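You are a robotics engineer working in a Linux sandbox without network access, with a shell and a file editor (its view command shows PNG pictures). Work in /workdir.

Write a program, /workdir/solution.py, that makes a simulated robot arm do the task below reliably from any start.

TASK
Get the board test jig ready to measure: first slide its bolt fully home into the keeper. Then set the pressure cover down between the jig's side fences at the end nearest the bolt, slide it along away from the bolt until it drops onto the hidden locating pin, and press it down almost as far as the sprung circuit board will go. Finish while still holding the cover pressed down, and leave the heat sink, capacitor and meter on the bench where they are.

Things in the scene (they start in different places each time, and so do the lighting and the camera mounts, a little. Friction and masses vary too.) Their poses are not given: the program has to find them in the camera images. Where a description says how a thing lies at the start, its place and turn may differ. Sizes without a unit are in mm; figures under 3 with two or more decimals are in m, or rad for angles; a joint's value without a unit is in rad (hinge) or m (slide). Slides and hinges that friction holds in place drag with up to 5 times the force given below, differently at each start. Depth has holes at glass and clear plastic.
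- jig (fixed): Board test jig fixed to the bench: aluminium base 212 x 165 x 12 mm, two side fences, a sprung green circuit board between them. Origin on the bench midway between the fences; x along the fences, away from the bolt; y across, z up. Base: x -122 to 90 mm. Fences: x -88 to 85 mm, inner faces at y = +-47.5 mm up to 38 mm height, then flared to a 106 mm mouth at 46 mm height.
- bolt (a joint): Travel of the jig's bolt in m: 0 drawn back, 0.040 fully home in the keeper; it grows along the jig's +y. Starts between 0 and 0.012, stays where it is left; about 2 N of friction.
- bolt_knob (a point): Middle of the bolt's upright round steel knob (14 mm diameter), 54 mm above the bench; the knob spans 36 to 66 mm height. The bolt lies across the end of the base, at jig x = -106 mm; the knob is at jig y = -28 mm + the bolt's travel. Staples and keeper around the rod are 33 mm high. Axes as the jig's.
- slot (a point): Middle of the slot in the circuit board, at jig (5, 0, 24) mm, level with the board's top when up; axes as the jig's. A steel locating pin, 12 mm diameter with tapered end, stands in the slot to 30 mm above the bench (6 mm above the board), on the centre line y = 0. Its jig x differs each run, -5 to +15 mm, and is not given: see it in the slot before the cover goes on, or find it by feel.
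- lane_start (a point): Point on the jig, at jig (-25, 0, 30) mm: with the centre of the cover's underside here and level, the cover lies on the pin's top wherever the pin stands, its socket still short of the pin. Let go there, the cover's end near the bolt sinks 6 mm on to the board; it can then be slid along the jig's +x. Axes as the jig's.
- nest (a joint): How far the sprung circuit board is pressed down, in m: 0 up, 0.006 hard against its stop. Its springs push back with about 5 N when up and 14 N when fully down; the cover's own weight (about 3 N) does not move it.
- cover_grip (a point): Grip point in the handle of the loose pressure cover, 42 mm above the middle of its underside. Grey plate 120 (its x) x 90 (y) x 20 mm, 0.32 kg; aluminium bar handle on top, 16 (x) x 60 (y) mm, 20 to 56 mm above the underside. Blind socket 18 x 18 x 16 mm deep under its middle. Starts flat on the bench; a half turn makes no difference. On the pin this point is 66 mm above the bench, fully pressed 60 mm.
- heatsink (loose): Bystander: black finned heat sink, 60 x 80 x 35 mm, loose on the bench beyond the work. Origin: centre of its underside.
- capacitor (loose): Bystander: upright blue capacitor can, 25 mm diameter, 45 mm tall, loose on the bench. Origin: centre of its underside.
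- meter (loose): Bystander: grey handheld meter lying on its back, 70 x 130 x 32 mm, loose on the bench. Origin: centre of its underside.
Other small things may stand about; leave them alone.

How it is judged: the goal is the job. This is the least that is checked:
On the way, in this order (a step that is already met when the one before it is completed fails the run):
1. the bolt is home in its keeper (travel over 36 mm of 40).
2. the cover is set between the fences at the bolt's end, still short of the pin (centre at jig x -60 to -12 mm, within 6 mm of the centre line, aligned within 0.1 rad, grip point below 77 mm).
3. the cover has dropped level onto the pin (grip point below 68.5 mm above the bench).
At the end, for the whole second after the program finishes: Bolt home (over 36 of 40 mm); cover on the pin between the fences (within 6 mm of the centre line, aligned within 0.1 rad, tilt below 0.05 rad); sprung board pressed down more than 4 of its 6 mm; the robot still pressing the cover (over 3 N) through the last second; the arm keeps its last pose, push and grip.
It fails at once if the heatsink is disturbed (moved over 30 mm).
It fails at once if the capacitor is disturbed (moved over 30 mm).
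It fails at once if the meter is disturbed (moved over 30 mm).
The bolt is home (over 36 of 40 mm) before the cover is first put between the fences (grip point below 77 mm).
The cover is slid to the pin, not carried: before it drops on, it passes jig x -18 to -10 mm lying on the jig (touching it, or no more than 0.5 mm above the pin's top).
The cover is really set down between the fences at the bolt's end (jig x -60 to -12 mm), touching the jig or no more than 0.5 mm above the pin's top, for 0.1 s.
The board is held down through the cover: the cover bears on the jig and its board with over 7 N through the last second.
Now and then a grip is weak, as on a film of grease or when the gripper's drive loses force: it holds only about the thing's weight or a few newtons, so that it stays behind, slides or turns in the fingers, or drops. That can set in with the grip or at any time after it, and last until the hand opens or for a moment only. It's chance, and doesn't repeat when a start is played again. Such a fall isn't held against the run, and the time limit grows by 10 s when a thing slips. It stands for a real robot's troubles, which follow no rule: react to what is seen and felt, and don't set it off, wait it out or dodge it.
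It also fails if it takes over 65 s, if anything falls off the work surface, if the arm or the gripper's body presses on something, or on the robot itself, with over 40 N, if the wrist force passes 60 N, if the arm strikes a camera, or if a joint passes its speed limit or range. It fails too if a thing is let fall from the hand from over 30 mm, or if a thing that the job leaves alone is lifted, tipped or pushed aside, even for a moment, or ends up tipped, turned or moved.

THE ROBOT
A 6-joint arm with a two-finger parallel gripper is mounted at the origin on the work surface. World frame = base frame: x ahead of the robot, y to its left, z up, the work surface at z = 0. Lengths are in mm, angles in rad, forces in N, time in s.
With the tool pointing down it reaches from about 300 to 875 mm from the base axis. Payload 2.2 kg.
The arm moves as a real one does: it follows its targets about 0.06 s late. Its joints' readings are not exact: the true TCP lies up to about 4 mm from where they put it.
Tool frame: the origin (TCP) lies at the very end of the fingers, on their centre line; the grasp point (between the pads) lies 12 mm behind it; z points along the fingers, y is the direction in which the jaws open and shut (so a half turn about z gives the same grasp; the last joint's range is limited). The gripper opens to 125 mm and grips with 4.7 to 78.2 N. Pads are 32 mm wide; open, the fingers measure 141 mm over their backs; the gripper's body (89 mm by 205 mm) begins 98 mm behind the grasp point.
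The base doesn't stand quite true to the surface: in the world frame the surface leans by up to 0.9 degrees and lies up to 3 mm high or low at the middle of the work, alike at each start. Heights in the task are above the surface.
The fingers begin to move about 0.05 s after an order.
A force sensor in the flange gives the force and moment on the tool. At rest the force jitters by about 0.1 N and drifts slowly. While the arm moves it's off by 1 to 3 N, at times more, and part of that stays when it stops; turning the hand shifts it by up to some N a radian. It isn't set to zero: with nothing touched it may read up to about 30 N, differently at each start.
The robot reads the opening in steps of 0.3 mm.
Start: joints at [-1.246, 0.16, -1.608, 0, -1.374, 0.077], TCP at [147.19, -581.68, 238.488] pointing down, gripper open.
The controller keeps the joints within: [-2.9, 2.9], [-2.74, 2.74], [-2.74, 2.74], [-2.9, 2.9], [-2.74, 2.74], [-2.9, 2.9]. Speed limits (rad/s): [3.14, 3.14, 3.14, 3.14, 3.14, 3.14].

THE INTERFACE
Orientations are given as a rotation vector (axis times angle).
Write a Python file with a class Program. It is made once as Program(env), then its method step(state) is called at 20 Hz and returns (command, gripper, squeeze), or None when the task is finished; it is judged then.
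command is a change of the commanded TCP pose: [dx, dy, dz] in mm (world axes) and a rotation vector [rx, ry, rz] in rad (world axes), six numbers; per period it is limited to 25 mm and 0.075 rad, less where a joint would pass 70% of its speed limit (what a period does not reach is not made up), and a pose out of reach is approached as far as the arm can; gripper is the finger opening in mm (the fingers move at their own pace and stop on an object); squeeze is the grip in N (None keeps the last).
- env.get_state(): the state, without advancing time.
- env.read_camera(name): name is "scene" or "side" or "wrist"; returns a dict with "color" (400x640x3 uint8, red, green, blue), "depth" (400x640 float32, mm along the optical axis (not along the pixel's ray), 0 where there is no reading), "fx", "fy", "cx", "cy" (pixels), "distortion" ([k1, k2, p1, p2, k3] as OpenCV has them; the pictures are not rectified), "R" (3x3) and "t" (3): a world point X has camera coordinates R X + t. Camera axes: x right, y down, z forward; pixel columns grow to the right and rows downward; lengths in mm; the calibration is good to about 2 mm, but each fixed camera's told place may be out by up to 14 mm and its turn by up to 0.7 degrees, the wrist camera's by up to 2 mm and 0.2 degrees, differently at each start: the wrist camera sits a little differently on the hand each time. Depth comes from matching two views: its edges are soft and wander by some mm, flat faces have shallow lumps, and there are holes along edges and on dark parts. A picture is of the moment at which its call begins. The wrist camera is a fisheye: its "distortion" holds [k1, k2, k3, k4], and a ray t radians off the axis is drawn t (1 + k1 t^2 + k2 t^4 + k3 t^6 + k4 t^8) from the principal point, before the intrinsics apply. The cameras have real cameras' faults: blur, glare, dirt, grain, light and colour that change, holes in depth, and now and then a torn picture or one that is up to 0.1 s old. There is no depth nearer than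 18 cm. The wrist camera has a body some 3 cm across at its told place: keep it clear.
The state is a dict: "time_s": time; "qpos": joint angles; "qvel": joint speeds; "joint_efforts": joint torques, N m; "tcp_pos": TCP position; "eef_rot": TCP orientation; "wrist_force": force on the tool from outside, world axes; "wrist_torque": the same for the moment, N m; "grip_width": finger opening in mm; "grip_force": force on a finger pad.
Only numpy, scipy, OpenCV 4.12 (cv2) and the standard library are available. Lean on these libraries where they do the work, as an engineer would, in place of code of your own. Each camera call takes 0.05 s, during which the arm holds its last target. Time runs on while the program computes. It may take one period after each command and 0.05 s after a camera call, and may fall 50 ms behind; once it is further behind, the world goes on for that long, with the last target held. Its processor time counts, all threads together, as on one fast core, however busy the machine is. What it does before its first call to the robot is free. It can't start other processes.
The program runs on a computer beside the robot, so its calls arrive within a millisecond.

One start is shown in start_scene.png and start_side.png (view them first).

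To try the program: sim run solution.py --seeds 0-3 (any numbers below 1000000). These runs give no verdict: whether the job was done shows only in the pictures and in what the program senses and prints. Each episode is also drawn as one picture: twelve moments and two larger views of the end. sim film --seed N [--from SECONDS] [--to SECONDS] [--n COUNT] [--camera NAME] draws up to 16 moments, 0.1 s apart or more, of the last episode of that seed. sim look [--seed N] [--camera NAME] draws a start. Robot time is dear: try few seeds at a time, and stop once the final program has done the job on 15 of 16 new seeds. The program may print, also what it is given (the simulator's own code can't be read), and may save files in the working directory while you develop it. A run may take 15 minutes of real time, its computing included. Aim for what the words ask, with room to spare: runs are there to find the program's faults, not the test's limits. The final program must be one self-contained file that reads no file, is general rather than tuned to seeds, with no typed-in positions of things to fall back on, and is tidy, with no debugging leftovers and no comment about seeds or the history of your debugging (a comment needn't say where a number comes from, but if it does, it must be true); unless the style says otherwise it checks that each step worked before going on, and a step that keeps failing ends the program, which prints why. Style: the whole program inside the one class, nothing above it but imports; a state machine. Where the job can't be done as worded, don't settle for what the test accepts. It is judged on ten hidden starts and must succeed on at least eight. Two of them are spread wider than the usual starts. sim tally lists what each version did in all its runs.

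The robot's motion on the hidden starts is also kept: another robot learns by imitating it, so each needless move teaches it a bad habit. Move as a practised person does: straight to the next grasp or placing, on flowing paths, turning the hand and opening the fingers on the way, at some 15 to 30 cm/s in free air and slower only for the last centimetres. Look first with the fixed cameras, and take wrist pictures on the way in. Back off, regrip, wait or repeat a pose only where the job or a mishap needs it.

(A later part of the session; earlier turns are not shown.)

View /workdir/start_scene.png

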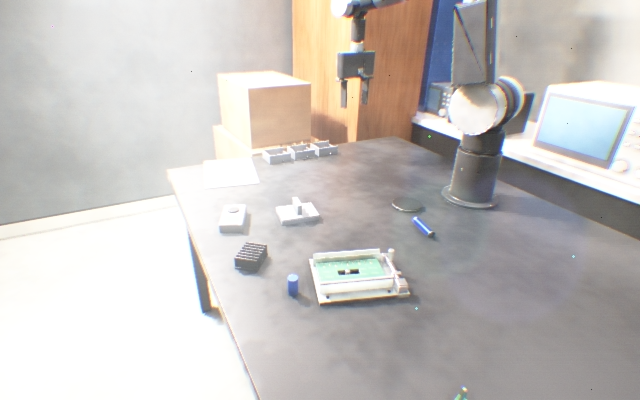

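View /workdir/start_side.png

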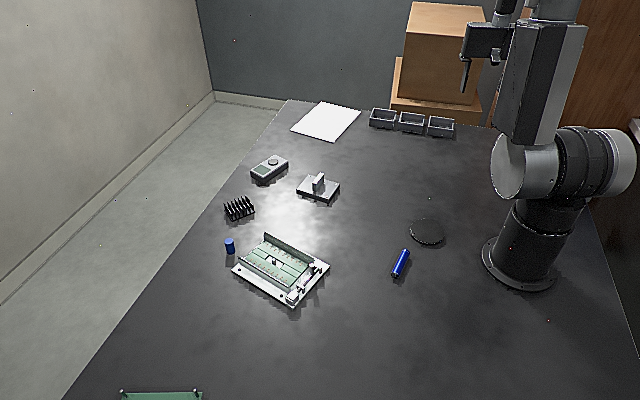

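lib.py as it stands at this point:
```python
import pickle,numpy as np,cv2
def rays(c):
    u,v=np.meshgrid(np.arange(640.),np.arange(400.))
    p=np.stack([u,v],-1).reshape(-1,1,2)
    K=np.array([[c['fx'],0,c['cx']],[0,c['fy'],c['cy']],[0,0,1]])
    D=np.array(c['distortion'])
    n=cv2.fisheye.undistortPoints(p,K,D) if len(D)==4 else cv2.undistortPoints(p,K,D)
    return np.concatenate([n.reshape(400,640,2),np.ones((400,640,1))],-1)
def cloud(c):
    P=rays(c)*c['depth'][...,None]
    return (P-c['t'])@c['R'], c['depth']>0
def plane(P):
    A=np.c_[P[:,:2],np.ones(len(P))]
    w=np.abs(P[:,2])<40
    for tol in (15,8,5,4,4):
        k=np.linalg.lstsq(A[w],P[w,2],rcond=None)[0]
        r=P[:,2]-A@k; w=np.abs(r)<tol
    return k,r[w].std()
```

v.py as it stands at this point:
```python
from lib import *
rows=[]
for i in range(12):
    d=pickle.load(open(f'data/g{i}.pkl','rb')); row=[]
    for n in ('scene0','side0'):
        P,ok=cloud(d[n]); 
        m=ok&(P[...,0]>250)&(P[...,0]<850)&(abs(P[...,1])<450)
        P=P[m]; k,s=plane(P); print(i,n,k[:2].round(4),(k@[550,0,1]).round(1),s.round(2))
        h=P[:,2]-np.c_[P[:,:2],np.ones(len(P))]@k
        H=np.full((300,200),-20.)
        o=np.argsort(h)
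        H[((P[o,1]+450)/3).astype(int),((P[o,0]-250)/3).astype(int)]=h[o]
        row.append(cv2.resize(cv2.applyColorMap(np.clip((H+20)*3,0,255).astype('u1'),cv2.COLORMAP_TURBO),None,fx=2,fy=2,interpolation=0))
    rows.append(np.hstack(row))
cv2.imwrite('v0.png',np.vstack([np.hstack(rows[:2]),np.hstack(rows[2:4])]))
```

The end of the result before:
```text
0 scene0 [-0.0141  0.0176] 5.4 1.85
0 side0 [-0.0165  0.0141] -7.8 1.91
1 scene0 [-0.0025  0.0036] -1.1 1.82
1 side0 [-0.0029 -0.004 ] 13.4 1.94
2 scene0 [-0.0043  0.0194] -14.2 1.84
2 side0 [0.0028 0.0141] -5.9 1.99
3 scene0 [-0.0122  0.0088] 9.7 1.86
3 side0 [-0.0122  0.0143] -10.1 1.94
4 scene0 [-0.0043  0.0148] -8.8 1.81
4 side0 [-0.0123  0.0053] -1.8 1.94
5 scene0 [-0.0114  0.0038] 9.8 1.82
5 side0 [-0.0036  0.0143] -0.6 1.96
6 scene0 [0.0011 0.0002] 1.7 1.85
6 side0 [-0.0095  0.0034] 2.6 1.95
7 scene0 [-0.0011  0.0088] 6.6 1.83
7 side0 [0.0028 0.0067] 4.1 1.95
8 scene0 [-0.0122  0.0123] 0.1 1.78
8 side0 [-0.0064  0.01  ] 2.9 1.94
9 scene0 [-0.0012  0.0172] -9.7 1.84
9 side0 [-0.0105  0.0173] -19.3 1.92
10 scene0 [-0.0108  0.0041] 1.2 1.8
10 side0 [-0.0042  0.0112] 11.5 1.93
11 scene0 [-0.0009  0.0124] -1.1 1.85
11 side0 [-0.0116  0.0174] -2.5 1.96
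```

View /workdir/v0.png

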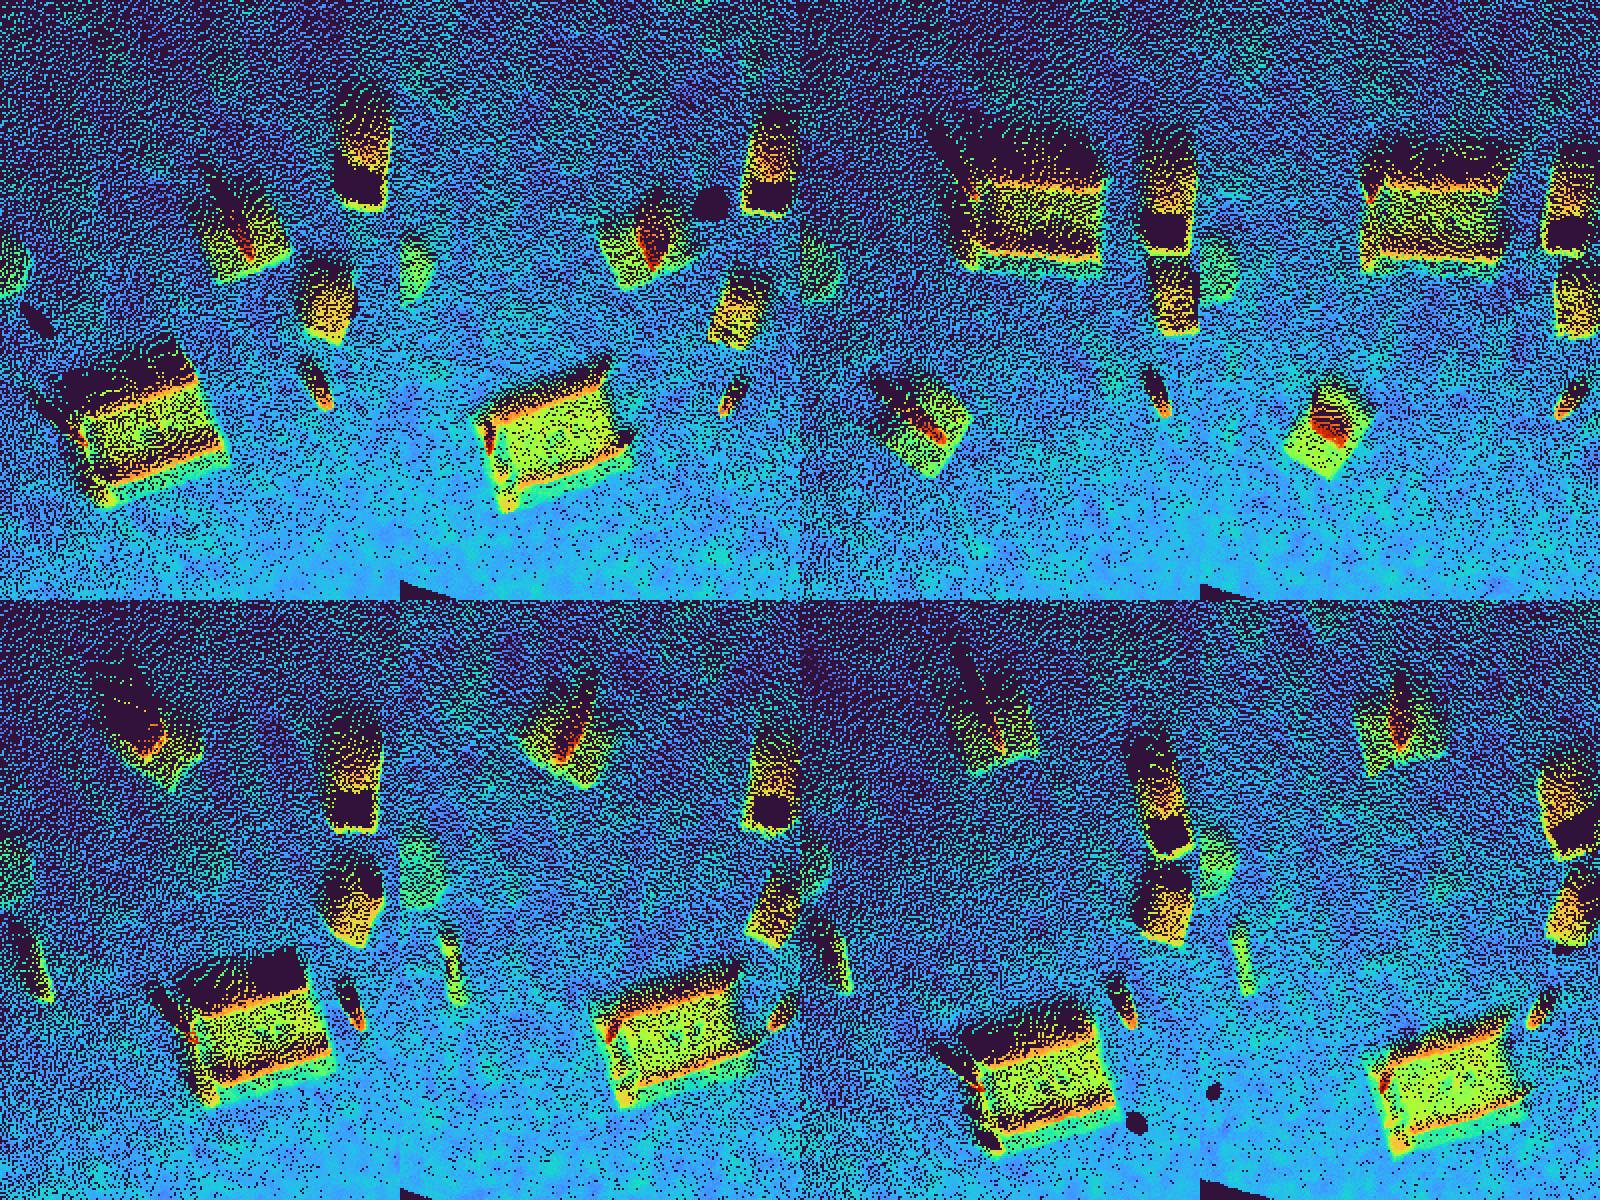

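```bash
cd /workdir; cat > coarse.py <<'E'
from lib import *
import time
CELL=5.; X0,Y0=100.,-700.; NX,NY=180,280
JIG=[(-122,90,-82.5,82.5,12),(-85,85,-47,47,24),(-88,85,47.5,57,43),(-88,85,-57,-47.5,43),(-118,-94,45,80,33),(-111,-101,-55,45,28),(-113,-99,-30,-14,60)]
COV=[(-60,60,-45,45,20),(-8,8,-30,30,52)]
def height(boxes,x,y):
    h=np.zeros_like(x)
    for a,b,c,d,z in boxes: h=np.where((x>=a)&(x<=b)&(y>=c)&(y<=d),np.maximum(h,z),h)
    return h
def phase(h): return np.stack([f(h*w) for w in (2*np.pi/110,2*np.pi/45) for f in (np.cos,np.sin)],-1)
def templates(boxes,span,n):
    out=[]
    g=np.arange(-n,n+1)*CELL; X,Y=np.meshgrid(g,g); a,b,c,d,_=boxes[0]
    for yaw in np.arange(0,span,np.pi/24):
        x=X*np.cos(yaw)+Y*np.sin(yaw); y=-X*np.sin(yaw)+Y*np.cos(yaw)
        h=height(boxes,x,y); m=(x>a-15)&(x<b+15)&(y>c-15)&(y<d+15)
        T=phase(h)*m[...,None]
        T-= m[...,None]*phase(np.zeros(1))*0.5
        out.append((yaw,T.astype('f4')))
    return out
TJ=templates(JIG,2*np.pi,34); TC=templates(COV,np.pi,20)
def hmap(c):
    P,ok=cloud(c); P=P[ok]; r=np.hypot(P[:,0],P[:,1]); P=P[(P[:,0]>X0)&(r>200)&(r<950)&(abs(P[:,1])<690)&(abs(P[:,2])<120)]
    k,s=plane(P[::10]); h=P[:,2]-np.c_[P[:,:2],np.ones(len(P))]@k
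    H=np.full((NY,NX),-99.); np.maximum.at(H,(np.rint((P[:,1]-Y0)/CELL).astype(int),np.rint((P[:,0]-X0)/CELL).astype(int)),h)
    return H
def match(F,Ts):
    n=Ts[0][1].shape[0]//2
    Fp=cv2.copyMakeBorder(F,n,n,n,n,0)
    S=np.array([cv2.matchTemplate(Fp,T,cv2.TM_CCORR) for _,T in Ts])
    k,i,j=np.unravel_index(S.argmax(),S.shape); best=S.max()
    S[:,max(i-14,0):i+15,max(j-14,0):j+15]=0
    return np.array([X0+j*CELL,Y0+i*CELL,Ts[k][0]]),best,S.max()
def find(c):
    H=hmap(c); F=(phase(H)*(H>-20)[...,None]).astype('f4')
    j=match(F,TJ)
    X,Y=np.meshgrid(X0+np.arange(NX)*CELL-j[0][0],Y0+np.arange(NY)*CELL-j[0][1]); yaw=j[0][2]
    F[height(JIG,X*np.cos(yaw)+Y*np.sin(yaw),-X*np.sin(yaw)+Y*np.cos(yaw))>0]=0
    return j,match(F,TC)
if __name__=='__main__':
  np.set_printoptions(suppress=True,precision=2)
  for i in range(12):
    d=pickle.load(open(f'data/g{i}.pkl','rb'))
    for n in ('scene0','side0'):
        t=time.process_time(); j,c=find(d[n])
        print(i,n,j[0],int(j[1]),int(j[2]),c[0],int(c[1]),int(c[2]),round(time.process_time()-t,2))
E
python3 coarse.py
```

```text
0 scene0 [485.   200.     5.89] 2008 1263 [620.   -85.     2.75] 821 453 0.74
0 side0 [490.   205.     5.89] 2527 1497 [620.   -75.     2.75] 771 526 0.7
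1 scene0 [ 615.   -120.      0.13] 1581 1087 [445.   195.     2.23] 902 380 0.7
1 side0 [ 610. -120.    0.] 1779 1070 [440.   200.     2.09] 903 420 0.73
2 scene0 [650.   205.     6.02] 2140 1331 [ 485.   -230.      0.65] 520 387 0.71
2 side0 [670.   205.     6.02] 2498 1490 [ 505.   -230.      0.52] 751 478 0.7
3 scene0 [630.   275.     6.02] 2193 1409 [ 545.   -245.      2.88] 602 356 0.71
3 side0 [630.   275.     6.02] 2659 1567 [ 545.   -250.      2.88] 724 529 0.72
4 scene0 [600.   -75.     0.26] 1741 1137 [505.   325.     0.26] 815 368 0.75
4 side0 [590.   -80.     0.39] 1911 1163 [495.   325.     0.26] 1032 467 0.73
5 scene0 [ 550.   -255.      6.15] 1280 819 [650.    80.     2.49] 978 413 0.69
5 side0 [ 540.   -250.      6.15] 1713 1060 [640.    85.     2.62] 832 440 0.74
6 scene0 [630.   305.     0.26] 2338 1670 [ 630.   -195.      0.52] 616 347 0.73
6 side0 [615.   290.     0.26] 2485 1569 [ 615.   -205.      0.52] 768 522 0.68
7 scene0 [570.   250.     6.15] 2184 1423 [ 605.   -125.      1.96] 634 364 0.72
7 side0 [560.   255.     6.15] 2444 1601 [ 585.   -125.      1.83] 649 467 0.74
8 scene0 [ 495.   -245.      6.15] 1301 906 [605.   220.     0.26] 823 413 0.75
8 side0 [ 510.   -240.      6.15] 1710 1053 [615.   225.     0.39] 974 431 0.76
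9 scene0 [ 600.   -135.      0.13] 1545 1131 [685.    55.     2.49] 934 323 0.76
9 side0 [ 620.   -120.      0.26] 1827 1175 [700.    65.     2.62] 810 406 0.76
10 scene0 [535.    75.     6.02] 1792 1162 [ 645.   -225.      2.49] 677 328 0.76
10 side0 [555.    85.     5.89] 2320 1389 [ 660.   -210.      2.49] 654 456 0.74
11 scene0 [535.   240.     6.02] 2110 1260 [ 535.   -150.      1.31] 609 374 0.78
11 side0 [535.   245.     6.02] 2521 1516 [ 535.   -140.      1.31] 682 499 0.76
```

```bash
cd /workdir; (cat lib.py; sed -e '/^from lib/d' -e '/^if __name__/,$d' coarse.py; cat <<'E'
from scipy.spatial.transform import Rotation as Ro
def down(yaw): return Ro.from_euler('z',yaw)*Ro.from_rotvec([np.pi,0,0])
class Program:
    def __init__(s,env): s.env=env; s.g=s.run(); s.log=[]; s.pics=[]; s.w=125
    def step(s,st):
        s.st=st; s.log.append(dict(st,cmd=getattr(s,'p',None)))
        r=next(s.g,None)
        if r is None:
            pickle.dump(dict(log=s.log,pics=s.pics,jig=s.j,cov=s.c),open('data/w%d_%d.pkl'%(s.j[0],s.j[1]),'wb'))
        return r
    def go(s,p,yaw,v=250):
        p=np.array(p,float); dr=(down(yaw)*s.R.inv()).as_rotvec(); d=p-s.p
        n=int(max(np.linalg.norm(d)/v*20*1.5,np.linalg.norm(dr)/0.06*1.5,4)); u=np.linspace(0,1,n+1); u=u*u*(3-2*u)
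        for k in np.diff(u):
            s.p=s.p+d*k; s.R=Ro.from_rotvec(dr*k)*s.R
            yield np.r_[d*k,dr*k],s.w,40
    def wait(s,n):
        for _ in range(n): yield np.zeros(6),s.w,40
    def pic(s,tag):
        yield from s.wait(3)
        s.pics.append((tag,s.env.get_state(),s.env.read_camera('wrist')))
    def run(s):
        s.p=s.st['tcp_pos'].copy(); s.R=Ro.from_rotvec(s.st['eef_rot'])
        j,c=find(s.env.read_camera('side')); s.j=j=j[0]; s.c=c=c[0]
        ex=np.array([np.cos(j[2]),np.sin(j[2])]); ey=np.array([-ex[1],ex[0]])
        k=j[:2]-106*ex-50*ey; s.w=0
        yield from s.go([*(k-60*ey),190],j[2]); yield from s.pic('jig')
        yield from s.go([*k,130],j[2]); yield from s.pic('jig')
        yield from s.go([*k,85],j[2]); yield from s.pic('jig')
        s.w=50
        y=(c[2]+np.pi/2+np.pi/2)%np.pi-np.pi/2
        yield from s.go([*c[:2],150],y); yield from s.pic('cov')
        yield from s.go([*c[:2],80],y); yield from s.pic('cov')
        y=j[2]+np.pi/2*np.sign(y)
        yield from s.go([*(j[:2]-25*ex),110],y); yield from s.pic('jig')
E
) > ex1.py; sim run ex1.py --seeds 0-3; ls data pics
```

```text
seed 0: ran (13.07 s, 0.72 s of it while the program computed)
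  peaks (forces smoothed over 0.04 s; joint_speed as a share of its limit): {'wrist_N': 4.98, 'joint_speed': 0.48}
seed 1: ran (12.88 s, 0.68 s of it while the program computed)
  peaks (forces smoothed over 0.04 s; joint_speed as a share of its limit): {'wrist_N': 5.28, 'joint_speed': 0.41}
seed 2: ran (14.52 s, 0.72 s of it while the program computed)
  peaks (forces smoothed over 0.04 s; joint_speed as a share of its limit): {'wrist_N': 5.41, 'joint_speed': 0.29}
seed 3: ran (11.75 s, 0.7 s of it while the program computed)
  peaks (forces smoothed over 0.04 s; joint_speed as a share of its limit): {'wrist_N': 5.32, 'joint_speed': 0.39}
seed 0 drawn, picture: /workdir/pics/film_16_0.png
seed 1 drawn, picture: /workdir/pics/film_16_1.png
seed 2 drawn, picture: /workdir/pics/film_16_2.png
seed 3 drawn, picture: /workdir/pics/film_16_3.png
4 run
data:
g0.pkl
g1.pkl
g10.pkl
g11.pkl
g2.pkl
g3.pkl
g4.pkl
g5.pkl
g6.pkl
g7.pkl
g8.pkl
g9.pkl
w490_205.pkl
w590_-80.pkl
w610_-120.pkl
w670_205.pkl

pics:
film_16_0.png
film_16_1.png
film_16_2.png
film_16_3.png
```

```bash
cd /workdir; cat > v.py <<'E'
from lib import *
import glob
rows=[]
for f in sorted(glob.glob('data/w*')):
    d=pickle.load(open(f,'rb'))
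    rows.append(np.hstack([d['pics'][i][2]['color'][...,::-1] for i in (0,2,4,5)]))
cv2.imwrite('v0.png',np.vstack(rows))
d=pickle.load(open('data/w490_205.pkl','rb'))
rows=[]
for i in (1,2,4):
    c=d['pics'][i][2]; P,ok=cloud(c)
    h=cv2.applyColorMap(np.clip((P[...,2]+10)*3,0,255).astype('u1'),cv2.COLORMAP_TURBO)*ok[...,None]
    rows.append(cv2.resize(np.hstack([c['color'][60:300,160:480,::-1],h[60:300,160:480]]),None,fx=2.5,fy=2.5,interpolation=cv2.INTER_CUBIC))
cv2.imwrite('v1.png',np.vstack(rows))
from scipy.spatial.transform import Rotation as Ro
for f in sorted(glob.glob('data/w*')):
  for tag,st,c in pickle.load(open(f,'rb'))['pics']:
    R=Ro.from_rotvec(st['eef_rot']).as_matrix(); print((R.T@(-c['R'].T@c['t']-st['tcp_pos'])).round(2),Ro.from_matrix(c['R']@R).as_rotvec().round(4),st['wrist_force'].round(1))
E
python3 v.py
```

View /workdir/v0.png

View /workdir/v1.png

```text
[  81.53    7.2  -204.28] [ 0.1985  0.2009 -1.5606] [  1.    9.3 -18. ]
[  81.54    7.23 -204.23] [ 0.1986  0.2009 -1.5606] [  1.3  10.  -17.9]
[  81.55    7.19 -204.26] [ 0.1985  0.2009 -1.5606] [  1.1   9.2 -17. ]
[  81.54    7.21 -204.3 ] [ 0.1986  0.2008 -1.5606] [  0.6   2.5 -17.8]
[  81.51    7.23 -204.28] [ 0.1985  0.2008 -1.5607] [  1.7   2.  -16.7]
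[  81.54    7.2  -204.26] [ 0.1985  0.2009 -1.5606] [  0.9   2.  -17.9]
[  81.53    7.2  -204.29] [ 0.1985  0.2008 -1.5606] [ 2.  -5.2 -4.4]
[  81.53    7.2  -204.26] [ 0.1985  0.2009 -1.5606] [ 2.8 -6.  -3.8]
[  81.53    7.2  -204.3 ] [ 0.1985  0.2009 -1.5606] [ 3.4 -5.3 -3.2]
[  81.5     7.21 -204.27] [ 0.1985  0.2009 -1.5606] [  1.8 -10.1  -4.7]
[  81.52    7.18 -204.27] [ 0.1985  0.2009 -1.5606] [ 2.5 -9.7 -3.3]
[  81.53    7.18 -204.29] [ 0.1985  0.2009 -1.5606] [ 1.9 -9.9 -4.5]
[  81.56    7.17 -204.3 ] [ 0.1985  0.2008 -1.5605] [ 3.5 -0.2  0.3]
[  81.53    7.23 -204.28] [ 0.1985  0.2009 -1.5607] [ 4.2 -1.   1.5]
[  81.54    7.21 -204.27] [ 0.1986  0.2009 -1.5606] [ 4.6 -0.6  0.8]
[  81.54    7.21 -204.28] [ 0.1985  0.2009 -1.5606] [ 3.3 -0.8 -0. ]
[  81.54    7.21 -204.26] [ 0.1985  0.2009 -1.5606] [4.5 0.2 1.3]
[  81.54    7.2  -204.26] [ 0.1985  0.2009 -1.5606] [ 3.2 -1.1 -0.1]
[  81.53    7.22 -204.25] [ 0.1986  0.2009 -1.5606] [ -0.5  -3.2 -15.2]
[  81.52    7.21 -204.26] [ 0.1986  0.2009 -1.5606] [  0.2  -2.9 -14.8]
[  81.55    7.19 -204.29] [ 0.1985  0.2009 -1.5606] [  0.2  -2.8 -13.4]
[  81.54    7.2  -204.26] [ 0.1985  0.2009 -1.5607] [ -0.6  -3.4 -15. ]
[  81.52    7.2  -204.25] [ 0.1986  0.2009 -1.5606] [  0.8  -4.3 -14.2]
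[  81.53    7.21 -204.27] [ 0.1986  0.2009 -1.5606] [ -0.8  -5.  -15.3]
```

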